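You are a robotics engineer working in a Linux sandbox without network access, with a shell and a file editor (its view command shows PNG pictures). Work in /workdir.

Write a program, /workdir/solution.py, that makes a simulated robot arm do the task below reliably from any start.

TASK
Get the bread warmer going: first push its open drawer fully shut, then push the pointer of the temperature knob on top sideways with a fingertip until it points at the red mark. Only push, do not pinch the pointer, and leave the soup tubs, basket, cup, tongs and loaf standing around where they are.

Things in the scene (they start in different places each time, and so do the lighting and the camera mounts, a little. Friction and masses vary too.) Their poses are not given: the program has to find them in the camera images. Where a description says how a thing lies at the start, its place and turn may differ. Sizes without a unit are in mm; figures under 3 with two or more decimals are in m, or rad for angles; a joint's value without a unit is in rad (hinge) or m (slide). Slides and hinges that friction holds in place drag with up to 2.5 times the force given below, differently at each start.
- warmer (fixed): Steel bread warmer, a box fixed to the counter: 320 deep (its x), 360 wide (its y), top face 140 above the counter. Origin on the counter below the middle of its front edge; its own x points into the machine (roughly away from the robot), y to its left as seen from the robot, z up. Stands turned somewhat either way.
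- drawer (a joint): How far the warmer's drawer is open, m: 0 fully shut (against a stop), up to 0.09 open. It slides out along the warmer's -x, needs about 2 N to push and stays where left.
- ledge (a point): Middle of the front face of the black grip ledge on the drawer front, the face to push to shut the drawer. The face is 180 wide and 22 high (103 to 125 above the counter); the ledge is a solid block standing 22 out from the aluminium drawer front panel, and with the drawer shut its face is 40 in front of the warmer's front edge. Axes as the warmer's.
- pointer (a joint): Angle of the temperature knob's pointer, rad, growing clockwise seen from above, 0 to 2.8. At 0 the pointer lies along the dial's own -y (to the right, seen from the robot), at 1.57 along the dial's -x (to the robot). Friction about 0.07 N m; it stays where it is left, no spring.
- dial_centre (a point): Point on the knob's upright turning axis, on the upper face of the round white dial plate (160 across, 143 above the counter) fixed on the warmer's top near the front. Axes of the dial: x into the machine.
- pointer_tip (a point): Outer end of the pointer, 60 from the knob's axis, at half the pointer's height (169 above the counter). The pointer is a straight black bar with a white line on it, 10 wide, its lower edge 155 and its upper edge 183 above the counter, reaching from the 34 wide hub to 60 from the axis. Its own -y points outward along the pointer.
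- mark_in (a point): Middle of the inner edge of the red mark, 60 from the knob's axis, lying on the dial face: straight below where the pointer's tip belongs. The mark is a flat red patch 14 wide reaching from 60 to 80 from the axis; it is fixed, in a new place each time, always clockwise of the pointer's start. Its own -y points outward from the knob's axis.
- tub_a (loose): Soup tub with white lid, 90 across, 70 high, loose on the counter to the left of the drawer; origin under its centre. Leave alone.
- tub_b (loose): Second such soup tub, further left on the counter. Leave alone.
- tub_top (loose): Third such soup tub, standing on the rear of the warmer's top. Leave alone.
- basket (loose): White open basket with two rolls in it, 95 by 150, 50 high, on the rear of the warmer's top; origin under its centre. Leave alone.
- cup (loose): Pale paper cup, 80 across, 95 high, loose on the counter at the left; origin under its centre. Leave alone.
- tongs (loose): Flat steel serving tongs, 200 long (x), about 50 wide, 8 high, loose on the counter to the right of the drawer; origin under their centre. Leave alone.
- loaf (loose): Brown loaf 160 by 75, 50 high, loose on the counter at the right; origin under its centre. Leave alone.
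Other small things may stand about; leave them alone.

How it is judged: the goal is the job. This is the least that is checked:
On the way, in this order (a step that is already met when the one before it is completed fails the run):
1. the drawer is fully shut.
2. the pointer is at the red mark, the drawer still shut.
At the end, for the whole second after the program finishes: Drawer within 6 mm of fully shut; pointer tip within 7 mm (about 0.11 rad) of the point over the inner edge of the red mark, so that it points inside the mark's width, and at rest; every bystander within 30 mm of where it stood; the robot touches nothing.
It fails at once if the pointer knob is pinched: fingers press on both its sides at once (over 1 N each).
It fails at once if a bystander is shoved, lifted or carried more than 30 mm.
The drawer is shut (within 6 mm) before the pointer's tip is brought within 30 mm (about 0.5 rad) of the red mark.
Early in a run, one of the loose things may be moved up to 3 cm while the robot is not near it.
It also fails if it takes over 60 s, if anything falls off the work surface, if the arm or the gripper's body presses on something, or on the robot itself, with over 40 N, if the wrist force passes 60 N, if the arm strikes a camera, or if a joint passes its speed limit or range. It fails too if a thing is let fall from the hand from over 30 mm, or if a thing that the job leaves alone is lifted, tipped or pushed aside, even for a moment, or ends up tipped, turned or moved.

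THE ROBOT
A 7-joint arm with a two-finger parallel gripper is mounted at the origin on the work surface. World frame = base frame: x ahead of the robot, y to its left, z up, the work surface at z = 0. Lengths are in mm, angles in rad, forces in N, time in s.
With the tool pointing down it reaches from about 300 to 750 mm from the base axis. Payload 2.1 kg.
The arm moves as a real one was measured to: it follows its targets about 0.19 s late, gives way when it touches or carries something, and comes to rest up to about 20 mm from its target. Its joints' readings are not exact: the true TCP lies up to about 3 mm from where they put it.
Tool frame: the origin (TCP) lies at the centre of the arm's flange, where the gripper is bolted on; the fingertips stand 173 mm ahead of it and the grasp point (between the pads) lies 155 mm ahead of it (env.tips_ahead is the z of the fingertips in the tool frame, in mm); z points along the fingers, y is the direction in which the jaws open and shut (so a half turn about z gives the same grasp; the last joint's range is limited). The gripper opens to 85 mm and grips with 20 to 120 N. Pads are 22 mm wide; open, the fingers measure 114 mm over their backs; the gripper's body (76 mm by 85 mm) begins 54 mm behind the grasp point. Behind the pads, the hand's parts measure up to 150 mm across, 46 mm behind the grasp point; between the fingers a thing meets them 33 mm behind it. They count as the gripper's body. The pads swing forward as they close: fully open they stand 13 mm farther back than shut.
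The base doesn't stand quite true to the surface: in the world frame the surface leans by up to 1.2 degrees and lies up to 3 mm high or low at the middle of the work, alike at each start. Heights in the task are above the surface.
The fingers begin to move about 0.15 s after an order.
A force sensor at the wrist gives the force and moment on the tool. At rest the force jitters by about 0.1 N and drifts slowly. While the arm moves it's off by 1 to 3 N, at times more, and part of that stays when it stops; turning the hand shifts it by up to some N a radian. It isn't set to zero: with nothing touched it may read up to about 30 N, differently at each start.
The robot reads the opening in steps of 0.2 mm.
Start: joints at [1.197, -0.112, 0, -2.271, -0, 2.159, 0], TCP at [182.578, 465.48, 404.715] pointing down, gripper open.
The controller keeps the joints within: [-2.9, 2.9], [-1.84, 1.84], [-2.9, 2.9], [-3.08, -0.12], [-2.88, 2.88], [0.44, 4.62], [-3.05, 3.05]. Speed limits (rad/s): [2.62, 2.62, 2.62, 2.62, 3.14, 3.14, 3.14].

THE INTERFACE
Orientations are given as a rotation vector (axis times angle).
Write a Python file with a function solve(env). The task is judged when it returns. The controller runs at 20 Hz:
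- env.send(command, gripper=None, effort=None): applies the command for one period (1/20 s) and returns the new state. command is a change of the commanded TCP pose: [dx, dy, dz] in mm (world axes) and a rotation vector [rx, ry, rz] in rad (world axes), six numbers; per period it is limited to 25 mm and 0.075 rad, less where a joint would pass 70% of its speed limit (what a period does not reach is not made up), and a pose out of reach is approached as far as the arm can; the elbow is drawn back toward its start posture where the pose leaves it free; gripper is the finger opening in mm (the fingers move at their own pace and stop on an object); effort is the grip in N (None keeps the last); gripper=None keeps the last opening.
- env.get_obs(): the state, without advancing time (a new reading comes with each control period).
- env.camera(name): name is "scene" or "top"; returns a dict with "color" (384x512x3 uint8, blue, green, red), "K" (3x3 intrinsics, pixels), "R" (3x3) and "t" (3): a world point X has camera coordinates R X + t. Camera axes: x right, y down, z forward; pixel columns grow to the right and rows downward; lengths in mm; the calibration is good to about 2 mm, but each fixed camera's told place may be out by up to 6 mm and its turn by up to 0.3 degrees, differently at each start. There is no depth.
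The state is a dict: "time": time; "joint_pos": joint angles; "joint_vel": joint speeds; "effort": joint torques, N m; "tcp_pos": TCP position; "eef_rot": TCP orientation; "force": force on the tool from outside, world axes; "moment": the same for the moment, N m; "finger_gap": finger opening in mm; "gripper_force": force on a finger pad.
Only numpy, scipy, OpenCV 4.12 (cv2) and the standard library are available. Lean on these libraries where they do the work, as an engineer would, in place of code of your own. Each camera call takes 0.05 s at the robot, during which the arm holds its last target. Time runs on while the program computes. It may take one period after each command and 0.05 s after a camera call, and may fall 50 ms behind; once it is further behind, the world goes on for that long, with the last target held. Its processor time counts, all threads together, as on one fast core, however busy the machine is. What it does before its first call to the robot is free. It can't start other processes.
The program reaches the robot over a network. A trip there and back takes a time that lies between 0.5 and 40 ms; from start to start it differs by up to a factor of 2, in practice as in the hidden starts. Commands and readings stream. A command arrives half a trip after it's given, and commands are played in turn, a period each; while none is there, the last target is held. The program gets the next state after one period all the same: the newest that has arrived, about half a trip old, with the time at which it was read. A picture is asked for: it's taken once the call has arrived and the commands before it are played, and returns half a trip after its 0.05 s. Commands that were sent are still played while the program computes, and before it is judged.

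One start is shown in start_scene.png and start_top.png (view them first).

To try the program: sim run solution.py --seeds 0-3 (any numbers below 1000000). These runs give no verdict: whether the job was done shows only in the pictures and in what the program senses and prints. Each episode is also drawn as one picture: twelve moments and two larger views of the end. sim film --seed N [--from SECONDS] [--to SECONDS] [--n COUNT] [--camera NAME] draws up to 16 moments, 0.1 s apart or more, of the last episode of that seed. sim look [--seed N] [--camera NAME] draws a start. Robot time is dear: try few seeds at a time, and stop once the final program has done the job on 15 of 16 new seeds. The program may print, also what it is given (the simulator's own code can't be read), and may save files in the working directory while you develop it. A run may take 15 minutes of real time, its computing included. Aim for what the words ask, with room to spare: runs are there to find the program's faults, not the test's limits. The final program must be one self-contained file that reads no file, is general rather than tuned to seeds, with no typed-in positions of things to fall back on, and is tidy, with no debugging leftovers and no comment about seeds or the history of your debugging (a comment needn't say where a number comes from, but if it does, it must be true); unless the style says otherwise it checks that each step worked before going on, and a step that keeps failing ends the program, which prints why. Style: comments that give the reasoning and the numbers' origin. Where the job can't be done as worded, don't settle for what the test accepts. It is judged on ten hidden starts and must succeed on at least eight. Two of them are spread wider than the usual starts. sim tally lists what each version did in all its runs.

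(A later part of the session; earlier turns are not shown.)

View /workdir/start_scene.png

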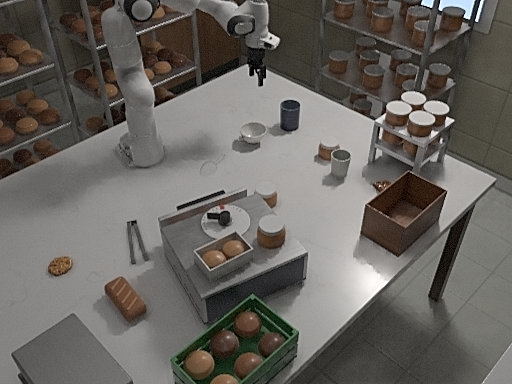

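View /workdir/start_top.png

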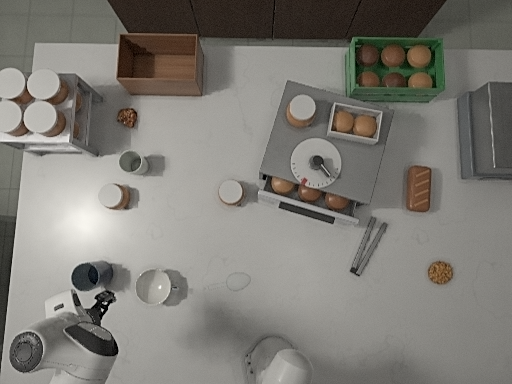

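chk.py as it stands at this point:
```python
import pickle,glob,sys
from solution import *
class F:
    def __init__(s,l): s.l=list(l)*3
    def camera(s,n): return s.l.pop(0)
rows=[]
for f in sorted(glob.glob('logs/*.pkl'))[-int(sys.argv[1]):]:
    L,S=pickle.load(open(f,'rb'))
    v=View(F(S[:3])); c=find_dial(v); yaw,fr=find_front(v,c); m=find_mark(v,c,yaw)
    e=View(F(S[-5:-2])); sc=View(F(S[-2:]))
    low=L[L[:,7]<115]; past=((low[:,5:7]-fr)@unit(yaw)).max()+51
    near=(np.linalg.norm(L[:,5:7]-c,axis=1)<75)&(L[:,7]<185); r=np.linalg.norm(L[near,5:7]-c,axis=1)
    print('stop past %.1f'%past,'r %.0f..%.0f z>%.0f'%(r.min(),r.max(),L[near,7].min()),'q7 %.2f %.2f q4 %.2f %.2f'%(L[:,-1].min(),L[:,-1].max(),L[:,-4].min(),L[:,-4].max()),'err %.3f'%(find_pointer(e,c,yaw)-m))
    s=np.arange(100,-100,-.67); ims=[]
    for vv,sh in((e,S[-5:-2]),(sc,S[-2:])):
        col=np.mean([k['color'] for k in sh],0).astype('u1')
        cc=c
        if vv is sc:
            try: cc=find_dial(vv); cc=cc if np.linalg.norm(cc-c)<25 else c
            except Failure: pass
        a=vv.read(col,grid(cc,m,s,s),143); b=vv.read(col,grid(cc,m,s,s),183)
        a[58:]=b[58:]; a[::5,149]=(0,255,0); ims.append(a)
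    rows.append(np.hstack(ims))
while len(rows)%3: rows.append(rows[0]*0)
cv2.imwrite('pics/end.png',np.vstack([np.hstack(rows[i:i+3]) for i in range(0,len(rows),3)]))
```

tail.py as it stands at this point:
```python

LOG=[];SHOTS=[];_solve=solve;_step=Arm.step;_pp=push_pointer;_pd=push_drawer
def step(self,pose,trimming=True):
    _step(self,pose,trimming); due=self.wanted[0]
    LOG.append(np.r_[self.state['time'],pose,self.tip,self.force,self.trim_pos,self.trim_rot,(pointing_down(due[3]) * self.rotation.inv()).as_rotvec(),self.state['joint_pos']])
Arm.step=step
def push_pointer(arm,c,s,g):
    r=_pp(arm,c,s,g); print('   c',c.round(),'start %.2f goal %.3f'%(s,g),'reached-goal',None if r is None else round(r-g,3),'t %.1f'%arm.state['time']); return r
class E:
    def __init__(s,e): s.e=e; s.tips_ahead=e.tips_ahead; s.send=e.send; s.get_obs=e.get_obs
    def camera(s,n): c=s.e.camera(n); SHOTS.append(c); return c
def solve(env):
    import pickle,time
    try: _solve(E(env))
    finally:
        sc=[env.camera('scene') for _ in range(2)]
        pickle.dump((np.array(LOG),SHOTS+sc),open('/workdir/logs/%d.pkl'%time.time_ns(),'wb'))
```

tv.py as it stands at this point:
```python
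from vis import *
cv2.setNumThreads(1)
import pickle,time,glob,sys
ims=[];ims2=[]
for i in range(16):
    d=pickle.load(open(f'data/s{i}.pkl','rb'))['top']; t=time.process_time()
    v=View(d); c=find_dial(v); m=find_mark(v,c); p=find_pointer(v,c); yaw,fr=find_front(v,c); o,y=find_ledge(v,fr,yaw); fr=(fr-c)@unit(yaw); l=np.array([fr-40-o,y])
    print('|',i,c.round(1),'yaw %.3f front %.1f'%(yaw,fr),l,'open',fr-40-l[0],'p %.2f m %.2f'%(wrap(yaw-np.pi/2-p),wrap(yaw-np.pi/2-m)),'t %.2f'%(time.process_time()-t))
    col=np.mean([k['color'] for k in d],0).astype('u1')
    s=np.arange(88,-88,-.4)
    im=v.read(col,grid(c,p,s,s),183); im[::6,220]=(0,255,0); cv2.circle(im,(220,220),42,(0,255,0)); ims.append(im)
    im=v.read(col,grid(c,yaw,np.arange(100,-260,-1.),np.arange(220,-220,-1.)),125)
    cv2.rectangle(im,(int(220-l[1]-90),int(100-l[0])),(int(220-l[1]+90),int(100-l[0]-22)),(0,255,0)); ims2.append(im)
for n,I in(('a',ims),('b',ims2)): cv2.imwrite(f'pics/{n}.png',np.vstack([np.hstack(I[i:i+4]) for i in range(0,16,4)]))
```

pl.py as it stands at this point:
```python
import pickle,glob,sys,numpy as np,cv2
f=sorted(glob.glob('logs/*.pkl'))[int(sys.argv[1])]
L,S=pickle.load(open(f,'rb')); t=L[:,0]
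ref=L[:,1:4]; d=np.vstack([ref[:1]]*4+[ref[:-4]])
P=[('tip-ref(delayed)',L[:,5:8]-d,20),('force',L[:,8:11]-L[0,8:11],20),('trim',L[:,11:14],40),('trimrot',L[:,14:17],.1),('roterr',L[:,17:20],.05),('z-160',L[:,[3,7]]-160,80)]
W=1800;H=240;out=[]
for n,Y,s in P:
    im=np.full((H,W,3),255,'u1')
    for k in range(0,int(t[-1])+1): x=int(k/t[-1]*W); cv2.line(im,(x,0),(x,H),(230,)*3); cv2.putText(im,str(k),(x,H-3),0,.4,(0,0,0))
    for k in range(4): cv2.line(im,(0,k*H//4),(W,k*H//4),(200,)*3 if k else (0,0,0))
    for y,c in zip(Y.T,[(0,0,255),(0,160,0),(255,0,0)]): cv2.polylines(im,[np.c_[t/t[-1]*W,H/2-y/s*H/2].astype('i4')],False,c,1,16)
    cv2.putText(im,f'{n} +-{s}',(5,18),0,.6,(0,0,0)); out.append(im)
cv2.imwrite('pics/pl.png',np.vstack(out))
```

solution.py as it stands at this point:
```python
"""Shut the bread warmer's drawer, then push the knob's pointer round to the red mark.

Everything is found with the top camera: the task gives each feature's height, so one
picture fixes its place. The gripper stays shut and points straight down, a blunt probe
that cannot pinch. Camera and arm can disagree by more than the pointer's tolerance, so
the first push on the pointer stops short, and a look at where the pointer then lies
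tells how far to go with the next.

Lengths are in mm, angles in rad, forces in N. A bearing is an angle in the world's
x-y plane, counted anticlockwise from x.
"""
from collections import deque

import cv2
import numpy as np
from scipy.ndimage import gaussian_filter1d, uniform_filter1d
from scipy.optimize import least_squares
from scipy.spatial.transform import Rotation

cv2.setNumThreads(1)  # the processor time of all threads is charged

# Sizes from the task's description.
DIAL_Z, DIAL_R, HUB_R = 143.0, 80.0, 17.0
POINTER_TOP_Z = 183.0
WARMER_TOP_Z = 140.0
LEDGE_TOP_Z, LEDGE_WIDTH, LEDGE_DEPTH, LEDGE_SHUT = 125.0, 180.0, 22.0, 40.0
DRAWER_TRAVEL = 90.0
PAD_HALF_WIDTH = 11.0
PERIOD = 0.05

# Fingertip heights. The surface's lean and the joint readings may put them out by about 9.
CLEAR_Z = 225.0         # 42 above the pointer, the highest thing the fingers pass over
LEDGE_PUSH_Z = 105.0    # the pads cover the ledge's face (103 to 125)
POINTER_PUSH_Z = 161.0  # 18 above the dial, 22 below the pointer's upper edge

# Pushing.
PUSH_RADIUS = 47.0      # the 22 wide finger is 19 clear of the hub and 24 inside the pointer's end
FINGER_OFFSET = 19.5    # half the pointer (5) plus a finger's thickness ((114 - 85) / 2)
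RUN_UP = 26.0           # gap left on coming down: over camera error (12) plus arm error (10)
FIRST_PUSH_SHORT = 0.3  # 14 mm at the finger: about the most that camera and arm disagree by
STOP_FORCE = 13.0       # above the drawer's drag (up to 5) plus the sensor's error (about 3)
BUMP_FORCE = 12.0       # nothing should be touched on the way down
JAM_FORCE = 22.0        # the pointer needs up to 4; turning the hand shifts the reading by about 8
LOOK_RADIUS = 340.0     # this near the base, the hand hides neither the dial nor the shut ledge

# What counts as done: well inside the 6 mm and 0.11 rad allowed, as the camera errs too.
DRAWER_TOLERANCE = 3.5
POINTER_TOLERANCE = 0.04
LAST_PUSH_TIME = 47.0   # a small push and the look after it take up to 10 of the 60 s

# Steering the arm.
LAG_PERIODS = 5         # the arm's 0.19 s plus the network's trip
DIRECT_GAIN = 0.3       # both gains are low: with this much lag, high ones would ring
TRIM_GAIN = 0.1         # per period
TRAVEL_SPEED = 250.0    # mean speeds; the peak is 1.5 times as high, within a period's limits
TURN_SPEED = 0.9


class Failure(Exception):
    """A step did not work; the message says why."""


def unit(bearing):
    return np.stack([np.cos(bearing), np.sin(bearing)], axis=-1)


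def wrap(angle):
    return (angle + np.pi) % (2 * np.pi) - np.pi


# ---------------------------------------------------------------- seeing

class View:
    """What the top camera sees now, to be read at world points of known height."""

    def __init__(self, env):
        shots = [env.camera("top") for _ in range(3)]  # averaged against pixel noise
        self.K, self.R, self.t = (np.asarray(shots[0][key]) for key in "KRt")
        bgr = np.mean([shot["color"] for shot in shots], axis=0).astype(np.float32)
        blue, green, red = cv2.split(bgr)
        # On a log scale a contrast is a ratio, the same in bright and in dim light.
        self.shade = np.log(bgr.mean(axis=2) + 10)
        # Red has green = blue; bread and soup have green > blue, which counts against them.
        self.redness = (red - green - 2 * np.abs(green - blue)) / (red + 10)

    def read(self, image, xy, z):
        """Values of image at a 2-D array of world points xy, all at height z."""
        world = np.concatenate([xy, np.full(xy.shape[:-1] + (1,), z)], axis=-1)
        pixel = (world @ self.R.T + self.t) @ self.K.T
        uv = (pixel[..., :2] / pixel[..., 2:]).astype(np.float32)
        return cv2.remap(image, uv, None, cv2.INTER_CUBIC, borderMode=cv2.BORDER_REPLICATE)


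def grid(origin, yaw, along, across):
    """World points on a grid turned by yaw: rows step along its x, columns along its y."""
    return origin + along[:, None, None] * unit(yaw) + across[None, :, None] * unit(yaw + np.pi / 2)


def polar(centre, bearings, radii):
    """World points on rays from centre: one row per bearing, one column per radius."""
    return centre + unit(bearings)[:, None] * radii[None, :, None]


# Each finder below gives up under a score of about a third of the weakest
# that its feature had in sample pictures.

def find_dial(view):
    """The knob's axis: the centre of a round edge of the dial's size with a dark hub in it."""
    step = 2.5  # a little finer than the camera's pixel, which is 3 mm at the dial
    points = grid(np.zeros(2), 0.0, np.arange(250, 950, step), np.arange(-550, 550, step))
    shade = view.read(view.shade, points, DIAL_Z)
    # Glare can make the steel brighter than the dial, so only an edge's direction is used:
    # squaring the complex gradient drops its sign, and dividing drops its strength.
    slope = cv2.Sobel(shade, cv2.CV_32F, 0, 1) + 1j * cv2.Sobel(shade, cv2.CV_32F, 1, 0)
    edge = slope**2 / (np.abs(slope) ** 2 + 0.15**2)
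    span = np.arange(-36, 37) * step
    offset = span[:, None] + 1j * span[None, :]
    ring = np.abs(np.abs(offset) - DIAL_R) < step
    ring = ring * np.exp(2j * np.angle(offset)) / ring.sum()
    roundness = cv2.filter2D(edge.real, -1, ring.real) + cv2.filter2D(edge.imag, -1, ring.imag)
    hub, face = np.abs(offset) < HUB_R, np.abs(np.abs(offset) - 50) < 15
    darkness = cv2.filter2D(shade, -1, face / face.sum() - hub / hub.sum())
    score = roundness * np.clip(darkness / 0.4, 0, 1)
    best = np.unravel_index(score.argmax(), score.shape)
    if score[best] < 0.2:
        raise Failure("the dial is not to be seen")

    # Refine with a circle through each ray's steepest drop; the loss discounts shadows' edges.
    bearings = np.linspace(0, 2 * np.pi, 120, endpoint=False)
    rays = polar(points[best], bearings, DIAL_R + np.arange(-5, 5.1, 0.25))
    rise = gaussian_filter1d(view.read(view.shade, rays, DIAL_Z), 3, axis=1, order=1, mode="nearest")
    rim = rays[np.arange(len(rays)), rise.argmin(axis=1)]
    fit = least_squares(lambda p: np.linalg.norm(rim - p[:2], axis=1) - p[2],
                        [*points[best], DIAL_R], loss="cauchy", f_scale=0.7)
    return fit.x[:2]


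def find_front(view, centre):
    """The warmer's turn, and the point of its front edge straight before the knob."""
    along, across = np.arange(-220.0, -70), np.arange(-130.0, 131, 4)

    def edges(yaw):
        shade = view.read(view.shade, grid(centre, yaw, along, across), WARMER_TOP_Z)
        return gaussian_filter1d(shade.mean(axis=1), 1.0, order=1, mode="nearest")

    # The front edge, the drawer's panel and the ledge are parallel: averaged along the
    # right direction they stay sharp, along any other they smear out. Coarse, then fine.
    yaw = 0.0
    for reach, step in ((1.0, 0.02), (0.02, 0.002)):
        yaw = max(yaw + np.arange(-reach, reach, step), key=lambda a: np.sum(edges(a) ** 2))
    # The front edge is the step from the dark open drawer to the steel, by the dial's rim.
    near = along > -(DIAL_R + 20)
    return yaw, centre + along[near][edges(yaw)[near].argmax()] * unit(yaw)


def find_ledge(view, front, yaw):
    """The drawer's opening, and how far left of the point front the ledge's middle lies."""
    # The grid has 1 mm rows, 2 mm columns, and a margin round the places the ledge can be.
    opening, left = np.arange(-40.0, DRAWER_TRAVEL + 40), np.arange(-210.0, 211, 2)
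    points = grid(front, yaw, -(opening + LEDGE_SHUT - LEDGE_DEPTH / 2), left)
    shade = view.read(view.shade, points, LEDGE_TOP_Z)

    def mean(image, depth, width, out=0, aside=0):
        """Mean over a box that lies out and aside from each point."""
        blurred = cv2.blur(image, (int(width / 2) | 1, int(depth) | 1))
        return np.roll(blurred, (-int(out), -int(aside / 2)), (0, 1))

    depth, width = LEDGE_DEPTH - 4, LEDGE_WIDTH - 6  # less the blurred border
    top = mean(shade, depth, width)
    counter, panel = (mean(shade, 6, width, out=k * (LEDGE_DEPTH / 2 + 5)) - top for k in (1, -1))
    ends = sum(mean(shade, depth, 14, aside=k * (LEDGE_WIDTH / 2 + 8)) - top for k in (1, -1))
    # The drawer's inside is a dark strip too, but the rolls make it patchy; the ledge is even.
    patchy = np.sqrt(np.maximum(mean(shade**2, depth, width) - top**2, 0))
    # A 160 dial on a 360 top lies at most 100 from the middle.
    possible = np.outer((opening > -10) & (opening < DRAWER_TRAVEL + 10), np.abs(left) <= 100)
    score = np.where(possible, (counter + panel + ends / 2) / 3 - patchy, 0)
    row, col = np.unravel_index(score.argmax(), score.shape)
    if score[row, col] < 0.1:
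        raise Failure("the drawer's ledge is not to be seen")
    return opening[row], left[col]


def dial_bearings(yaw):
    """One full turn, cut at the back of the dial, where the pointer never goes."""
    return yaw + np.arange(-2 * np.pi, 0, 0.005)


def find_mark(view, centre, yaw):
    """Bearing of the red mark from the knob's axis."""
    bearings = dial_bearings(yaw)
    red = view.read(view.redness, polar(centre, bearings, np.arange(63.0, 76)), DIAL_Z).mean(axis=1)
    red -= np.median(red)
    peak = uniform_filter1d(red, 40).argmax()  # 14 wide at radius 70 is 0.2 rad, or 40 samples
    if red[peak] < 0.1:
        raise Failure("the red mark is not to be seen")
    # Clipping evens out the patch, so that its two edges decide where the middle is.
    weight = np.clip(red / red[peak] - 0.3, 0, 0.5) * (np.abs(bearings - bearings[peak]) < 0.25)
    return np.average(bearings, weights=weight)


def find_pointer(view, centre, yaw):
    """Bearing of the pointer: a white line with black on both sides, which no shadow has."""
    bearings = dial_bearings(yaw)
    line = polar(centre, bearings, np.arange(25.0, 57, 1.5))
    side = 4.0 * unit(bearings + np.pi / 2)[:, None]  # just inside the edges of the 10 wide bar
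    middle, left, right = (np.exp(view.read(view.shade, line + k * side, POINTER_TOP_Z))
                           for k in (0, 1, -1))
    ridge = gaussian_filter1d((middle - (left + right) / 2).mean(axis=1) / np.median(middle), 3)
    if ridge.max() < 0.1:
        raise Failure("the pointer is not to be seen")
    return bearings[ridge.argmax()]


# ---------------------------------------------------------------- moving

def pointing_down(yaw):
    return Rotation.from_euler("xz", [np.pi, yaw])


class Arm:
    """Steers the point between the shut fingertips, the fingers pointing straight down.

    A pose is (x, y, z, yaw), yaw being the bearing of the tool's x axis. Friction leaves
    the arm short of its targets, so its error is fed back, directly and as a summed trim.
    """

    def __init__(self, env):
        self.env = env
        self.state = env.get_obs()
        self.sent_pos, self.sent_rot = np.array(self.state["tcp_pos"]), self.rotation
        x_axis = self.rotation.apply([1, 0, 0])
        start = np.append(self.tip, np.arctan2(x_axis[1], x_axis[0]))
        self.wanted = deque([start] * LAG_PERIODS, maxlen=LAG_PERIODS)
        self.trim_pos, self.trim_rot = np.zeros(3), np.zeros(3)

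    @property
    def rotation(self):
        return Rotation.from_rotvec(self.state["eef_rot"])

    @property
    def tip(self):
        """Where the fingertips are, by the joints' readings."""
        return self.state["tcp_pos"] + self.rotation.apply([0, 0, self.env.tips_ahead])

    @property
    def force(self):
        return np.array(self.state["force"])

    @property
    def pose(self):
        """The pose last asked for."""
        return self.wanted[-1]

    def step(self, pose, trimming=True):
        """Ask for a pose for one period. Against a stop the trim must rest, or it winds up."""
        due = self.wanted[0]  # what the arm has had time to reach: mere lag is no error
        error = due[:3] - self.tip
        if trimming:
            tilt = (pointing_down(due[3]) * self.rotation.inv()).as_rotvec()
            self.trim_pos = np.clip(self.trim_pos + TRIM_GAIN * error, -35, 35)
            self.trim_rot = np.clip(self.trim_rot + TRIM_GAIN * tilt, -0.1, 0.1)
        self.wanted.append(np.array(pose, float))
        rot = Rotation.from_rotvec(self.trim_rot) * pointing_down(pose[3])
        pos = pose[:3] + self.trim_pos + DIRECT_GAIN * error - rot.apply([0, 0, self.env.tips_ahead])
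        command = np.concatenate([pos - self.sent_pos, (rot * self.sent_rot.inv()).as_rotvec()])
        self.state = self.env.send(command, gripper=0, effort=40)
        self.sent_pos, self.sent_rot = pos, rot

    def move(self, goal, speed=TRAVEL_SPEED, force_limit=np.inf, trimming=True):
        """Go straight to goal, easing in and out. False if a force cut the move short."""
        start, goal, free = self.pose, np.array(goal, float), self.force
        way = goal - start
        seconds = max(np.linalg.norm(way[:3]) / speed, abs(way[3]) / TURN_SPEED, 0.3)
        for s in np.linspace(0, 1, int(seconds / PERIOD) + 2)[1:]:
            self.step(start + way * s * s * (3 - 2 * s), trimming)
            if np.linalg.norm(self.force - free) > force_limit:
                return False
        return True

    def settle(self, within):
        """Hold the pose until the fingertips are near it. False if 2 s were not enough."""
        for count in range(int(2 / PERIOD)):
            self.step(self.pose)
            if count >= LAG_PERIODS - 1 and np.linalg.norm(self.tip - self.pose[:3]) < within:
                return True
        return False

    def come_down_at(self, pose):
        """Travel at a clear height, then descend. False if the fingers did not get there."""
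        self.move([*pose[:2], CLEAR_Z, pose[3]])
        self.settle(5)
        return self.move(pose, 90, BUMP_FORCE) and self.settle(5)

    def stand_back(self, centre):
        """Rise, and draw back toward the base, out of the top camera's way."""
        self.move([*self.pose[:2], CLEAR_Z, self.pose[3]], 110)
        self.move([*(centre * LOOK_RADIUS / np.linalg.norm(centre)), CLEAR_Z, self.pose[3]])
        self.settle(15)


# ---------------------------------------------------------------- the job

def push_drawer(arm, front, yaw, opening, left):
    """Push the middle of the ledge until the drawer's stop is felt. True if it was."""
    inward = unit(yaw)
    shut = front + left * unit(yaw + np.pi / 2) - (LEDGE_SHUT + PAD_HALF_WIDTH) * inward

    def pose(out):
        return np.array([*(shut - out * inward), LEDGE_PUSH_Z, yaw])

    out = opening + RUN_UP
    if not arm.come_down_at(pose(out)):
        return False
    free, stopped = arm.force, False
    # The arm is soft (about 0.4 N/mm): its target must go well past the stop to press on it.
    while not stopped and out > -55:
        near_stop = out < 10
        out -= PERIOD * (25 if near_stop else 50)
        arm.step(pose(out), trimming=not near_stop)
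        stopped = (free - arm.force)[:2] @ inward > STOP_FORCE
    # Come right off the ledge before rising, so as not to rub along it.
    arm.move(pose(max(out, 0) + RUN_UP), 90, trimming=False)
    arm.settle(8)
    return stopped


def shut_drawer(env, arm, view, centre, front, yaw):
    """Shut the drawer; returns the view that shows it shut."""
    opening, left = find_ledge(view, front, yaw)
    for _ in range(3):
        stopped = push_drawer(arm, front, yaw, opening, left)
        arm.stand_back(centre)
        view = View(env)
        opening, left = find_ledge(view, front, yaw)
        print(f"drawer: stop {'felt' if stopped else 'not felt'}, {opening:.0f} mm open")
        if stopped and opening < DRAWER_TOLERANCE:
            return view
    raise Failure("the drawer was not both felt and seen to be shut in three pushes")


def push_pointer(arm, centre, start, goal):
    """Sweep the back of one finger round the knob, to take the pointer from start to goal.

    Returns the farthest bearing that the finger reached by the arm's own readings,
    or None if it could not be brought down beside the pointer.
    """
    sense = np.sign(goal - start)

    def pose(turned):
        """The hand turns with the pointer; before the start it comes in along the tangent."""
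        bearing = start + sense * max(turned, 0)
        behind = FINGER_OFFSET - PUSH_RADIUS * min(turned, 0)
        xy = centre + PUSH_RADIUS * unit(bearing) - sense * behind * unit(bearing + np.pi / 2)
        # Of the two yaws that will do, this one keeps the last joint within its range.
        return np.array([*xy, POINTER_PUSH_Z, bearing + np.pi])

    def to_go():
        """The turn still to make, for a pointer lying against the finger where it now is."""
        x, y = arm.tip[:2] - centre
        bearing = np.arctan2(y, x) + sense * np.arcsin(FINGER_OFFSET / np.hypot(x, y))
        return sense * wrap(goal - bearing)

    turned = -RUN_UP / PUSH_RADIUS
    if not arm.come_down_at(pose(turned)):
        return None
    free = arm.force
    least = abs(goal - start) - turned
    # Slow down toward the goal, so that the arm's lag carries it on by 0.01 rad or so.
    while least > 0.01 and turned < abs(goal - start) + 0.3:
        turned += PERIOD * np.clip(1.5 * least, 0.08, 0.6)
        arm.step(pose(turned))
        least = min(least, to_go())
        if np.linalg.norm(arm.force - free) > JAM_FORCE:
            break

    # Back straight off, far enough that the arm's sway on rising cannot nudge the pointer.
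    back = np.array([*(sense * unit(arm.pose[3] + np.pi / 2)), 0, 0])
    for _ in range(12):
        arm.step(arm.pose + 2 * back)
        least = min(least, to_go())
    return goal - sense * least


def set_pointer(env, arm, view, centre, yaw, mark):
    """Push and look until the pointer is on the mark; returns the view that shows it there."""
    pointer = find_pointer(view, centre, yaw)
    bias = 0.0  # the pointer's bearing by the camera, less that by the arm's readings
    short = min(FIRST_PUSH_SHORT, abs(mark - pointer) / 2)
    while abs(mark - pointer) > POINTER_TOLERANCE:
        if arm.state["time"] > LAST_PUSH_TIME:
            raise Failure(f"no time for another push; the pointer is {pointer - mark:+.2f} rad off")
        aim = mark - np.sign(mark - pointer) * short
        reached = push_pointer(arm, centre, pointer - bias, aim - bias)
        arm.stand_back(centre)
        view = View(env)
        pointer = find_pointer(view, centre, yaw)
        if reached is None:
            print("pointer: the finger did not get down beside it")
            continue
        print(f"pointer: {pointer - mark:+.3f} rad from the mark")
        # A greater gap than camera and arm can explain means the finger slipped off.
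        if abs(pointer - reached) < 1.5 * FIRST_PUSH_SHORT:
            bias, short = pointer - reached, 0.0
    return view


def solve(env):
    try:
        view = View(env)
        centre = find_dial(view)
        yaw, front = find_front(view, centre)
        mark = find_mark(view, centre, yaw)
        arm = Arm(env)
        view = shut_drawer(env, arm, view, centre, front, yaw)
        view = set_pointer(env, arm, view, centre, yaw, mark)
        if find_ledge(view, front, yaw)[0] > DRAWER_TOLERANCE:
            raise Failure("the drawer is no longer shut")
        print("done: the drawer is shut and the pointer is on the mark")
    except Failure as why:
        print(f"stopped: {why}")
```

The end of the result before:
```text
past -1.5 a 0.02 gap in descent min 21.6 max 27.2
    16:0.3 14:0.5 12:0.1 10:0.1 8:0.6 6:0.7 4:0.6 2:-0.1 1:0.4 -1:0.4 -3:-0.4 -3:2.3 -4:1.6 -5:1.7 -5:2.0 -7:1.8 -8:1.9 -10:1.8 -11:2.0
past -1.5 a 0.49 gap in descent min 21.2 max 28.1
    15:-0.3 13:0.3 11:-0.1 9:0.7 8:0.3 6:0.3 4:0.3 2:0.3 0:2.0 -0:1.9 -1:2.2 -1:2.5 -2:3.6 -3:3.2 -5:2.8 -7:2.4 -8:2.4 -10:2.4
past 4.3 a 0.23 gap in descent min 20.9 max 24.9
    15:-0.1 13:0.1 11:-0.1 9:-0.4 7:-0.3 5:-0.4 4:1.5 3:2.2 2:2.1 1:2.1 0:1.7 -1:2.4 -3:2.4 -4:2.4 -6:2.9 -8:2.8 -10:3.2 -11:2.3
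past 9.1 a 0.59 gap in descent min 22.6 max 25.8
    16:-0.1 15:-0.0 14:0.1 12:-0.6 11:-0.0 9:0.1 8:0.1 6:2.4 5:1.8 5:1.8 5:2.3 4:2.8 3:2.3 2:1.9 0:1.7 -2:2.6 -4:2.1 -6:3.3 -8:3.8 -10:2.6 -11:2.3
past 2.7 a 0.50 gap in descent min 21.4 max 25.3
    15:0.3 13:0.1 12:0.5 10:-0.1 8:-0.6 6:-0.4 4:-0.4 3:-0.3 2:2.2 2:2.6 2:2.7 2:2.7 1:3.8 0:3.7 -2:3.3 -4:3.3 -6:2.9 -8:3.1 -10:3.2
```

```bash
cd /workdir; python3 - <<'E'
s=open('solution.py').read()
def rep(a,b):
    global s
    assert s.count(a)==1,a
    s=s.replace(a,b)
rep('''that cannot pinch. Camera and arm can disagree by more than the pointer's tolerance, so
the first push on the pointer stops short, and a look at where the pointer then lies
tells how far to go with the next.''','''that cannot pinch. Camera and arm can disagree by more than the pointer's tolerance. Along
the drawer's travel, its stop shows by how much. For the rest, the first push on the pointer
stops short, and a look at where the pointer then lies tells how far to go with the next.''')
rep('''RUN_UP = 26.0           # gap left on coming down: over camera error (12) plus arm error (10)
''','''RUN_UP = 26.0           # gap left on coming down: over camera error (12) plus the arm's sway (5)
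SHORT_RUN_UP = 16.0     # the same where the drawer's stop has cut the camera error to about 3
''')
rep('''    """Push the middle of the ledge until the drawer's stop is felt. True if it was."""''','''    """Push the middle of the ledge until the drawer's stop is felt.

    Returns how much farther in the arm found the stop than the camera put it,
    or None if no stop was felt.
    """''')
rep('''    if not arm.come_down_at(pose(out)):
        return False
    free, stopped = arm.force, False
''','''    if not arm.come_down_at(pose(out)):
        return None
    free, offset = arm.force, None
''')
rep("while not stopped and out > -55:","while offset is None and out > -55:")
rep('''        stopped = (free - arm.force)[:2] @ inward > STOP_FORCE
''','''        if (free - arm.force)[:2] @ inward > STOP_FORCE:
            offset = (arm.tip[:2] - shut) @ inward
''')
rep("    return stopped\n","    return offset\n")
rep('"""Shut the drawer; returns the view that shows it shut."""','"""Shut the drawer; returns the view that shows it shut, and the offset of its stop."""')
rep("stopped = push_drawer(","offset = push_drawer(")
rep('''{'felt' if stopped else 'not felt'}''','''{'not felt' if offset is None else 'felt'}''')
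rep('''        if stopped and opening < DRAWER_TOLERANCE:
            return view
''','''        if offset is not None and opening < DRAWER_TOLERANCE:
            return view, offset
''')
rep("def push_pointer(arm, centre, start, goal):","def push_pointer(arm, centre, yaw, start, goal):")
rep('''    turned = -RUN_UP / PUSH_RADIUS
''','''    # A pointer that lies across the warmer has the basket close behind it. There the finger
    # comes in along the drawer's travel, where its place is well known, and can start nearer.
    turned = -(SHORT_RUN_UP + (RUN_UP - SHORT_RUN_UP) * abs(np.cos(start - yaw))) / PUSH_RADIUS
''')
rep("def set_pointer(env, arm, view, centre, yaw, mark):","def set_pointer(env, arm, view, centre, yaw, mark, offset):")
rep('''    bias = 0.0 ''','''    centre_for_arm = centre + offset * unit(yaw)
    bias = 0.0 ''')
rep("push_pointer(arm, centre, pointer - bias","push_pointer(arm, centre_for_arm, yaw, pointer - bias")
rep("view = shut_drawer(","view, offset = shut_drawer(")
rep("centre, yaw, mark)\n        if find","centre, yaw, mark, offset)\n        if find")
rep("(about 0.4 N/mm)","(under 1 N/mm)")
rep("so that the arm's lag carries it on by 0.01 rad or so.","so that the arm's lag carries it only a few hundredths past.")
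rep("# A greater gap than camera and arm can explain means the finger slipped off.","# A greater gap than camera and arm can explain means a slip, and teaches nothing.")
open('solution.py','w').write(s)
t=open('tail.py').read().replace("def push_pointer(arm,c,s,g)","def push_pointer(arm,c,y,s,g)").replace("_pp(arm,c,s,g)","_pp(arm,c,y,s,g)")
open('tail.py','w').write(t)
E
cat solution.py tail.py > dev.py; for s in 9 100 101; do sim run dev.py --seeds $s; done; python3 chk.py 3
```

```text
seed 9: ran (30.71 s, 0.21 s of it while the program computed)
  peaks (forces smoothed over 0.04 s; joint_speed as a share of its limit): {'wrist_N': 15.77, 'joint_speed': 0.53}
  printed:
    drawer: stop felt, -1 mm open
       c [698.  83.] start -1.59 goal -3.412 reached-goal -0.027 t 19.1
    pointer: +0.171 rad from the mark
       c [698.  83.] start -3.44 goal -3.609 reached-goal -0.003 t 27.0
    pointer: +0.006 rad from the mark
    done: the drawer is shut and the pointer is on the mark
seed 9 drawn, picture: /workdir/pics/film_23_9.png
1 run
seed 100: ran (29.82 s, 0.28 s of it while the program computed)
  peaks (forces smoothed over 0.04 s; joint_speed as a share of its limit): {'wrist_N': 16.16, 'joint_speed': 0.54}
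  printed:
    drawer: stop felt, 0 mm open
       c [679.  23.] start -2.04 goal -3.265 reached-goal -0.026 t 18.2
    pointer: +0.410 rad from the mark
       c [679.  23.] start -3.29 goal -3.701 reached-goal 0.002 t 26.2
    pointer: -0.005 rad from the mark
    done: the drawer is shut and the pointer is on the mark
seed 100 drawn, picture: /workdir/pics/film_24_100.png
1 run
seed 101: ran (26.83 s, 0.23 s of it while the program computed)
  peaks (forces smoothed over 0.04 s; joint_speed as a share of its limit): {'wrist_N': 16.28, 'joint_speed': 0.51}
  printed:
    drawer: stop felt, 0 mm open
       c [580.  50.] start -2.27 goal -3.197 reached-goal -0.003 t 16.4
    pointer: +0.314 rad from the mark
       c [580.  50.] start -3.20 goal -3.514 reached-goal -0.005 t 23.7
    pointer: +0.004 rad from the mark
    done: the drawer is shut and the pointer is on the mark
seed 101 drawn, picture: /workdir/pics/film_25_101.png
1 run
stop past -1.5 r 50..72 z>157 q7 -1.52 0.59 q4 -2.80 -1.15 err 0.006
stop past 4.1 r 46..67 z>158 q7 -1.17 0.62 q4 -2.80 -1.42 err -0.005
stop past 1.8 r 49..68 z>157 q7 -0.91 0.56 q4 -2.80 -1.96 err 0.004
```

```bash
cd /workdir; python3 - <<'E'
s=open('solution.py').read()
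def rep(a,b):
    global s
    assert s.count(a)==1,a
    s=s.replace(a,b)
rep("# 42 above the pointer, the highest thing the fingers pass over","# about 40 above the knob, the highest thing the fingers pass over")
rep("# the 22 wide finger is 19 clear of the hub and 24 inside the pointer's end","# the finger's inner edge is 19 clear of the hub, 24 short of the tip")
rep("# Pushing.\n","# Pushing. The camera may be out by 12: 6 in its place, and 0.3 degrees over 1.1 m.\n")
rep("    points = grid(np.zeros(2)","    # Search all of the counter ahead of the robot, to somewhat beyond its reach.\n    points = grid(np.zeros(2)")
open('solution.py','w').write(s)
E
md5sum solution.py; sim run solution.py --seeds 200-203; sim run solution.py --seeds 204-207
```

```text
a08c8167bb73e5765b855f2e54b2f6b6  solution.py
seed 200: ran (29.91 s, 0.48 s of it while the program computed)
  peaks (forces smoothed over 0.04 s; joint_speed as a share of its limit): {'wrist_N': 15.82, 'joint_speed': 0.52}
  printed:
    drawer: stop felt, -1 mm open
    pointer: +0.327 rad from the mark
    pointer: -0.013 rad from the mark
    done: the drawer is shut and the pointer is on the mark
seed 201: ran (27.7 s, 0.28 s of it while the program computed)
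  peaks (forces smoothed over 0.04 s; joint_speed as a share of its limit): {'wrist_N': 16.54, 'joint_speed': 0.52}
  printed:
    drawer: stop felt, 1 mm open
    pointer: +0.203 rad from the mark
    pointer: -0.002 rad from the mark
    done: the drawer is shut and the pointer is on the mark
seed 202: ran (27.81 s, 0.27 s of it while the program computed)
  peaks (forces smoothed over 0.04 s; joint_speed as a share of its limit): {'wrist_N': 16.72, 'joint_speed': 0.53}
  printed:
    drawer: stop felt, 1 mm open
    pointer: +0.274 rad from the mark
    pointer: +0.009 rad from the mark
    done: the drawer is shut and the pointer is on the mark
seed 203: ran (31.27 s, 0.22 s of it while the program computed)
  peaks (forces smoothed over 0.04 s; joint_speed as a share of its limit): {'wrist_N': 15.9, 'joint_speed': 0.56}
  printed:
    drawer: stop felt, -2 mm open
    pointer: +0.099 rad from the mark
    pointer: -0.016 rad from the mark
    done: the drawer is shut and the pointer is on the mark
seed 200 drawn, picture: /workdir/pics/film_29_200.png
seed 201 drawn, picture: /workdir/pics/film_29_201.png
seed 202 drawn, picture: /workdir/pics/film_29_202.png
seed 203 drawn, picture: /workdir/pics/film_29_203.png
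4 run
seed 204: ran (28.78 s, 0.15 s of it while the program computed)
  peaks (forces smoothed over 0.04 s; joint_speed as a share of its limit): {'wrist_N': 16.77, 'joint_speed': 0.5}
  printed:
    drawer: stop felt, -1 mm open
    pointer: +0.329 rad from the mark
    pointer: +0.004 rad from the mark
    done: the drawer is shut and the pointer is on the mark
seed 205: ran (28.45 s, 0.17 s of it while the program computed)
  peaks (forces smoothed over 0.04 s; joint_speed as a share of its limit): {'wrist_N': 15.95, 'joint_speed': 0.52}
  printed:
    drawer: stop felt, 0 mm open
    pointer: +0.210 rad from the mark
    pointer: -0.005 rad from the mark
    done: the drawer is shut and the pointer is on the mark
seed 206: ran (28.52 s, 0.28 s of it while the program computed)
  peaks (forces smoothed over 0.04 s; joint_speed as a share of its limit): {'wrist_N': 16.08, 'joint_speed': 0.58}
  printed:
    drawer: stop felt, -2 mm open
    pointer: +0.238 rad from the mark
    pointer: -0.027 rad from the mark
    done: the drawer is shut and the pointer is on the mark
seed 207: ran (28.07 s, 0.24 s of it while the program computed)
  peaks (forces smoothed over 0.04 s; joint_speed as a share of its limit): {'wrist_N': 16.05, 'joint_speed': 0.52}
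  printed:
    drawer: stop felt, -1 mm open
    pointer: +0.221 rad from the mark
    pointer: +0.001 rad from the mark
    done: the drawer is shut and the pointer is on the mark
seed 204 drawn, picture: /workdir/pics/film_33_204.png
seed 205 drawn, picture: /workdir/pics/film_33_205.png
seed 206 drawn, picture: /workdir/pics/film_33_206.png
seed 207 drawn, picture: /workdir/pics/film_33_207.png
4 run
```

```bash
cd /workdir; sim run solution.py --seeds 208-211; sim run solution.py --seeds 212-215; sim film --seed 200 --camera top --from 0 --to 40 --n 2; python3 -c "
import cv2,glob
for f in glob.glob('pics/part*200*')+['pics/film_29_200.png']: print(f,cv2.imread(f).shape)"
```

```text
seed 208: ran (28.29 s, 0.2 s of it while the program computed)
  peaks (forces smoothed over 0.04 s; joint_speed as a share of its limit): {'wrist_N': 16.21, 'joint_speed': 0.53}
  printed:
    drawer: stop felt, -1 mm open
    pointer: +0.292 rad from the mark
    pointer: -0.033 rad from the mark
    done: the drawer is shut and the pointer is on the mark
seed 209: ran (28.38 s, 0.2 s of it while the program computed)
  peaks (forces smoothed over 0.04 s; joint_speed as a share of its limit): {'wrist_N': 16.3, 'joint_speed': 0.52}
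  printed:
    drawer: stop felt, 0 mm open
    pointer: +0.340 rad from the mark
    pointer: +0.025 rad from the mark
    done: the drawer is shut and the pointer is on the mark
seed 210: ran (28.81 s, 0.28 s of it while the program computed)
  peaks (forces smoothed over 0.04 s; joint_speed as a share of its limit): {'wrist_N': 15.7, 'joint_speed': 0.53}
  printed:
    drawer: stop felt, -1 mm open
    pointer: +0.418 rad from the mark
    pointer: +0.028 rad from the mark
    done: the drawer is shut and the pointer is on the mark
seed 211: ran (28.94 s, 0.34 s of it while the program computed)
  peaks (forces smoothed over 0.04 s; joint_speed as a share of its limit): {'wrist_N': 16.5, 'joint_speed': 0.51}
  printed:
    drawer: stop felt, -2 mm open
    pointer: +0.339 rad from the mark
    pointer: -0.006 rad from the mark
    done: the drawer is shut and the pointer is on the mark
seed 208 drawn, picture: /workdir/pics/film_37_208.png
seed 209 drawn, picture: /workdir/pics/film_37_209.png
seed 210 drawn, picture: /workdir/pics/film_37_210.png
seed 211 drawn, picture: /workdir/pics/film_37_211.png
4 run
seed 212: ran (28.11 s, 0.17 s of it while the program computed)
  peaks (forces smoothed over 0.04 s; joint_speed as a share of its limit): {'wrist_N': 15.61, 'joint_speed': 0.55}
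  printed:
    drawer: stop felt, -2 mm open
    pointer: +0.332 rad from the mark
    pointer: +0.002 rad from the mark
    done: the drawer is shut and the pointer is on the mark
seed 213: ran (29.7 s, 0.12 s of it while the program computed)
  peaks (forces smoothed over 0.04 s; joint_speed as a share of its limit): {'wrist_N': 15.62, 'joint_speed': 0.55}
  printed:
    drawer: stop felt, 0 mm open
    pointer: +0.213 rad from the mark
    pointer: +0.003 rad from the mark
    done: the drawer is shut and the pointer is on the mark
seed 214: ran (29.35 s, 0.16 s of it while the program computed)
  peaks (forces smoothed over 0.04 s; joint_speed as a share of its limit): {'wrist_N': 15.08, 'joint_speed': 0.53}
  printed:
    drawer: stop felt, 0 mm open
    pointer: +0.263 rad from the mark
    pointer: +0.023 rad from the mark
    done: the drawer is shut and the pointer is on the mark
seed 215: ran (29.57 s, 0.23 s of it while the program computed)
  peaks (forces smoothed over 0.04 s; joint_speed as a share of its limit): {'wrist_N': 16.44, 'joint_speed': 0.54}
  printed:
    drawer: stop felt, -1 mm open
    pointer: +0.169 rad from the mark
    pointer: -0.036 rad from the mark
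    done: the drawer is shut and the pointer is on the mark
seed 212 drawn, picture: /workdir/pics/film_41_212.png
seed 213 drawn, picture: /workdir/pics/film_41_213.png
seed 214 drawn, picture: /workdir/pics/film_41_214.png
seed 215 drawn, picture: /workdir/pics/film_41_215.png
4 run
picture: /workdir/pics/part_1_200.png
pics/part_1_200.png (450, 1200, 3)
pics/film_29_200.png (1125, 1200, 3)
```

```bash
cd /workdir; for s in $(seq 201 215); do sim film --seed $s --camera top --from 0 --to 40 --n 2 >/dev/null; done; python3 - <<'E'
import cv2,glob,numpy as np
A=[];B=[]
for s in range(200,216):
    im=cv2.imread(sorted(glob.glob(f'pics/part_*_{s}.png'))[-1]); a,b=im[:,:600],im[:,600:]
    d=np.clip(cv2.GaussianBlur(128+2*(b.astype('f4')-a),(3,3),0),0,255).astype('u1')[70:370,100:550].copy()
    e=cv2.resize(b[110:290,220:445],None,fx=2,fy=2,interpolation=cv2.INTER_CUBIC)
    for x in(d,e): cv2.putText(x,str(s),(4,16),0,.6,(0,255,255),2)
    A.append(d);B.append(e)
for n,I in(('a',A),('b',B)): cv2.imwrite(f'pics/{n}.png',np.vstack([np.hstack(I[i:i+4]) for i in range(0,16,4)]))
E
sim tally solution.py; md5sum solution.py
```

View /workdir/pics/a.png

View /workdir/pics/b.png

```text
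version 1, grab.py: 1 runs, on seeds 0; peak wrist force 0 N, highest fall 0 mm, largest shift of a thing to be left alone 0 mm
version 2, grab.py: 15 runs, on seeds 1-15; peak wrist force 0 N, highest fall 0 mm, largest shift of a thing to be left alone 0 mm
version 3, dev.py: 1 runs, on seeds 0; peak wrist force 18 N, highest fall 0 mm, largest shift of a thing to be left alone 0 mm
version 4, dev.py: 3 runs, on seeds 7,9,14; peak wrist force 16 N, highest fall 0 mm, largest shift of a thing to be left alone 0 mm
version 5, over.py: 2 runs, on seeds 11,15; peak wrist force 16 N, highest fall 0 mm, largest shift of a thing to be left alone 0 mm
version 6, dev.py: 3 runs, on seeds 9,100-101; peak wrist force 16 N, highest fall 0 mm, largest shift of a thing to be left alone 0 mm
version 7, solution.py as it stands: 16 runs, on seeds 200-215; peak wrist force 17 N, highest fall 0 mm, largest shift of a thing to be left alone 0 mm
a08c8167bb73e5765b855f2e54b2f6b6  solution.py
```

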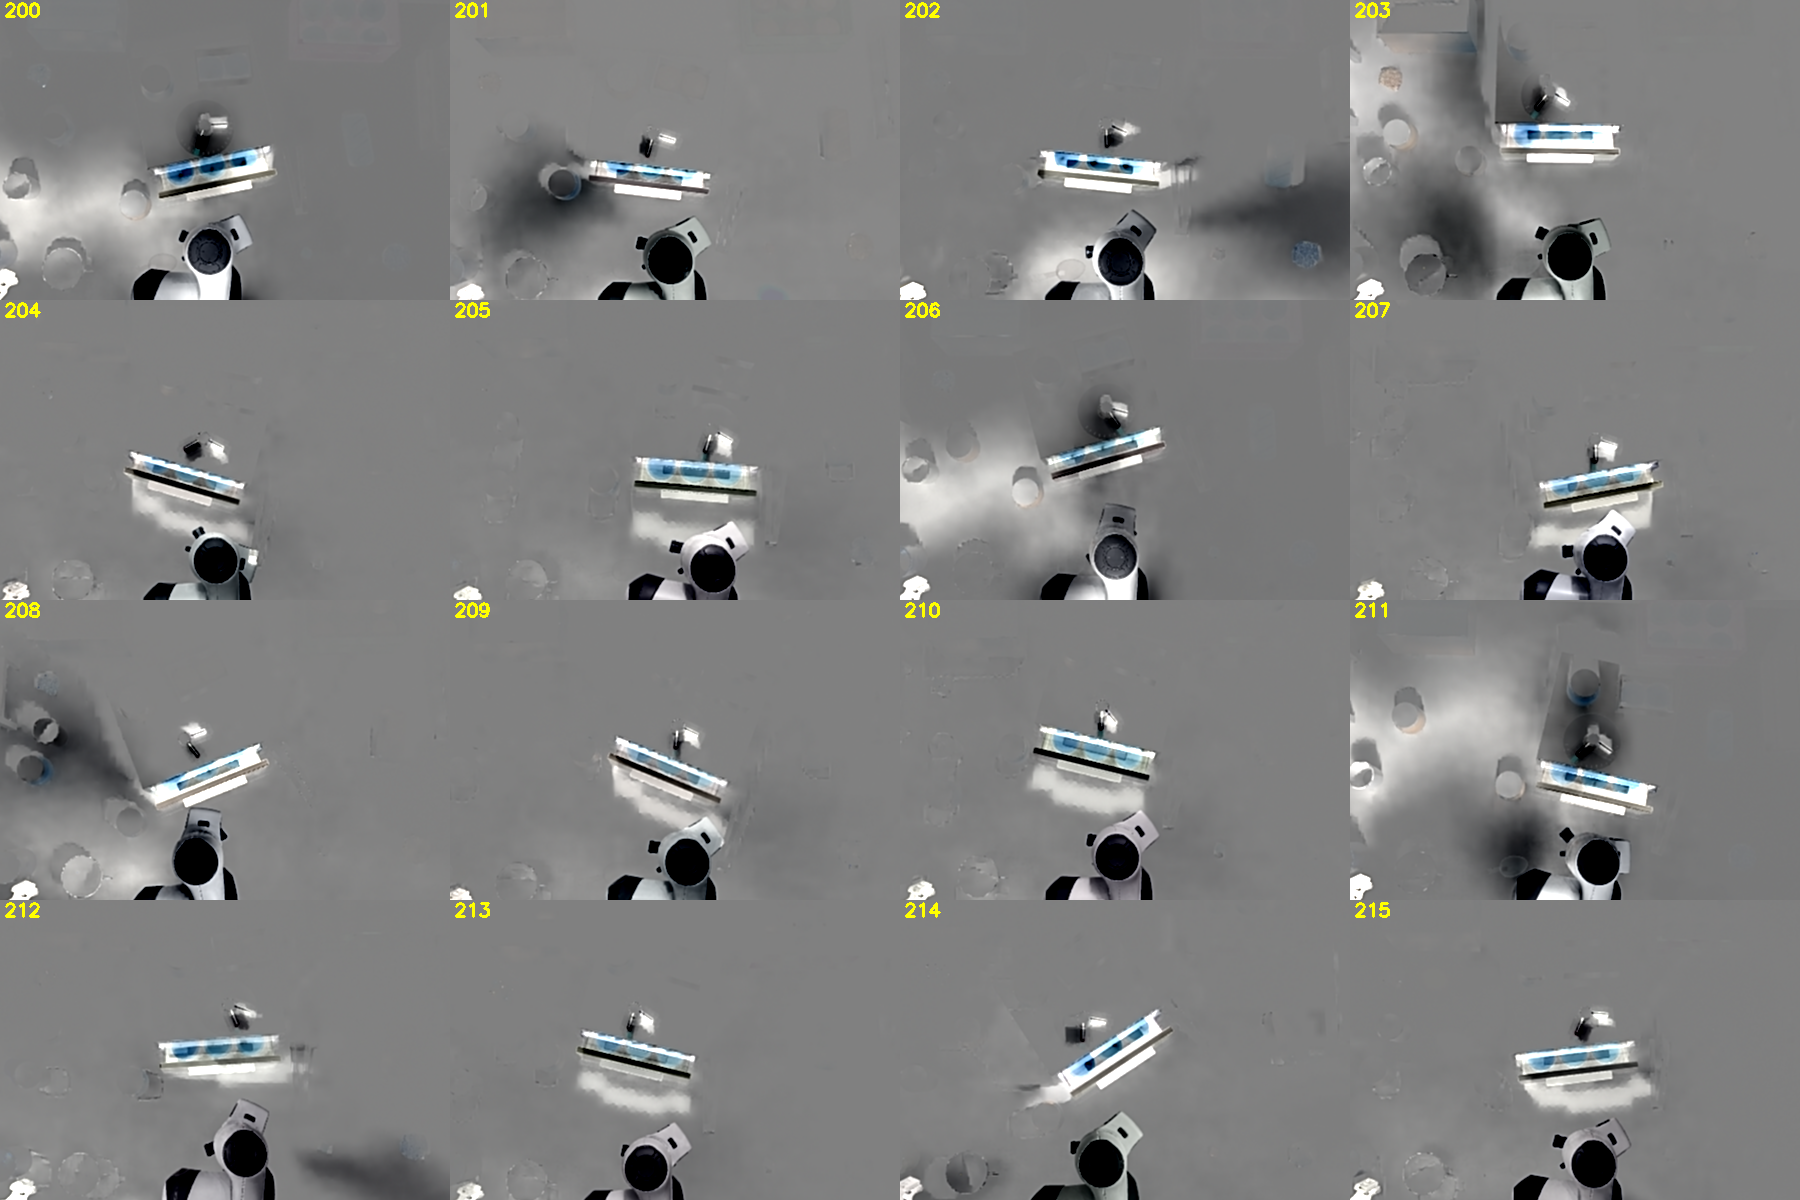

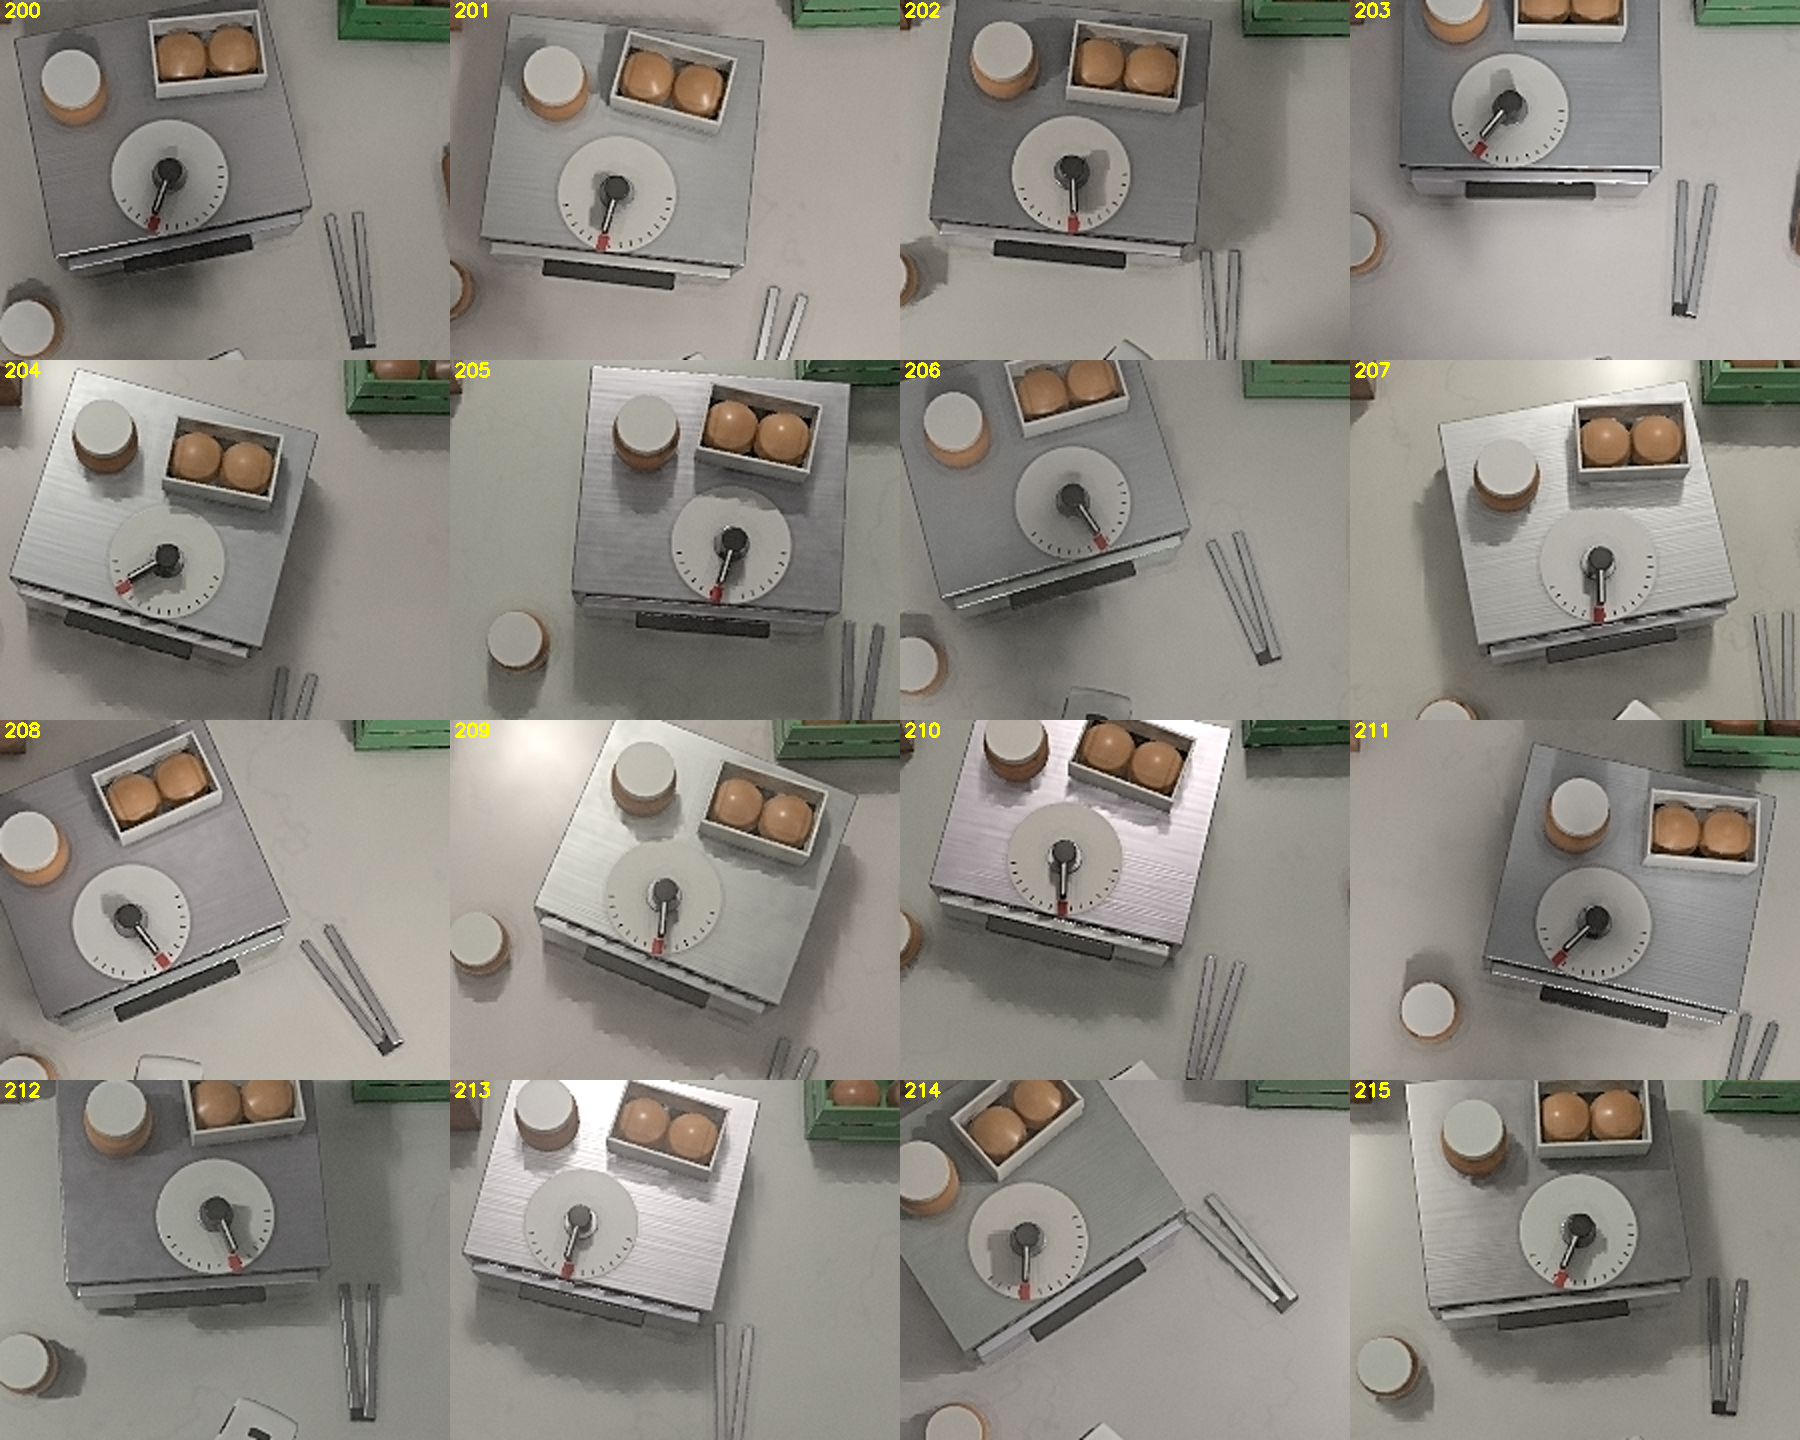

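```bash
cd /workdir; python3 - <<'E'
import pickle,glob
from solution import *
class F:
    def __init__(s,l): s.l=list(l)*3
    def camera(s,n): return s.l.pop(0)
I=[]
for f in [sorted(glob.glob('logs/*.pkl'))[k] for k in(-1,2,4)]:
    L,S=pickle.load(open(f,'rb')); v=View(F(S[3:6]))
    im=v.read(S[3]['color'],grid(np.zeros(2),0.,np.arange(720,300,-1.),np.arange(260,-200,-1.)),125.)
    for x in range(400,700,50): cv2.putText(im,'-%d'%x,(0,724-x),0,.4,(0,255,255))
    I.append(im)
cv2.imwrite('pics/a.png',np.hstack(I))
E
mkdir -p dev; mv grab.py view.py v2.py vis.py tv.py mot.py hdr.py tail.py dev.py over.py fit.py pl.py chk.py onset.py data logs dev/; rm -rf __pycache__; ls
```

View /workdir/pics/a.png

```text
dev
pics
solution.py
start_scene.png
start_top.png
```

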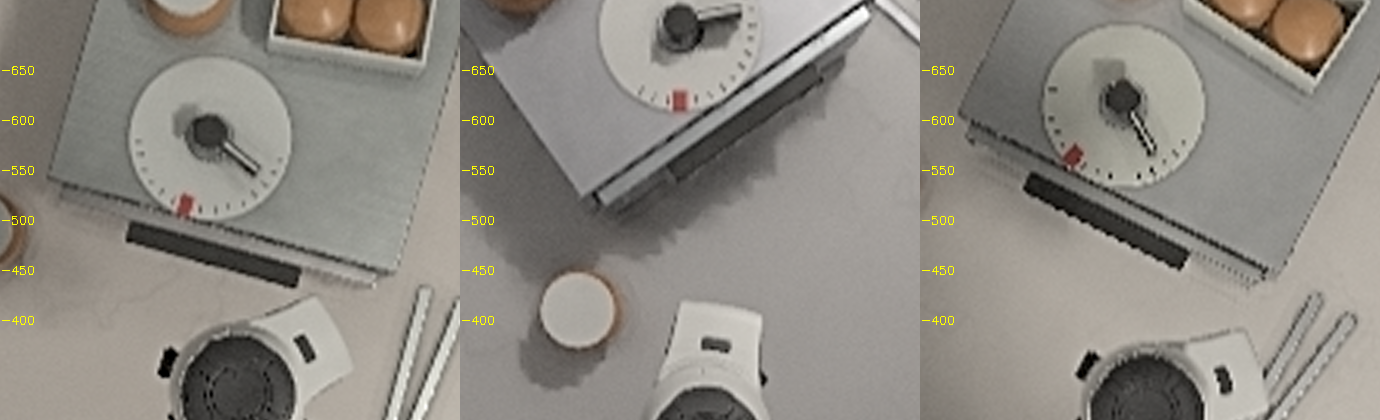

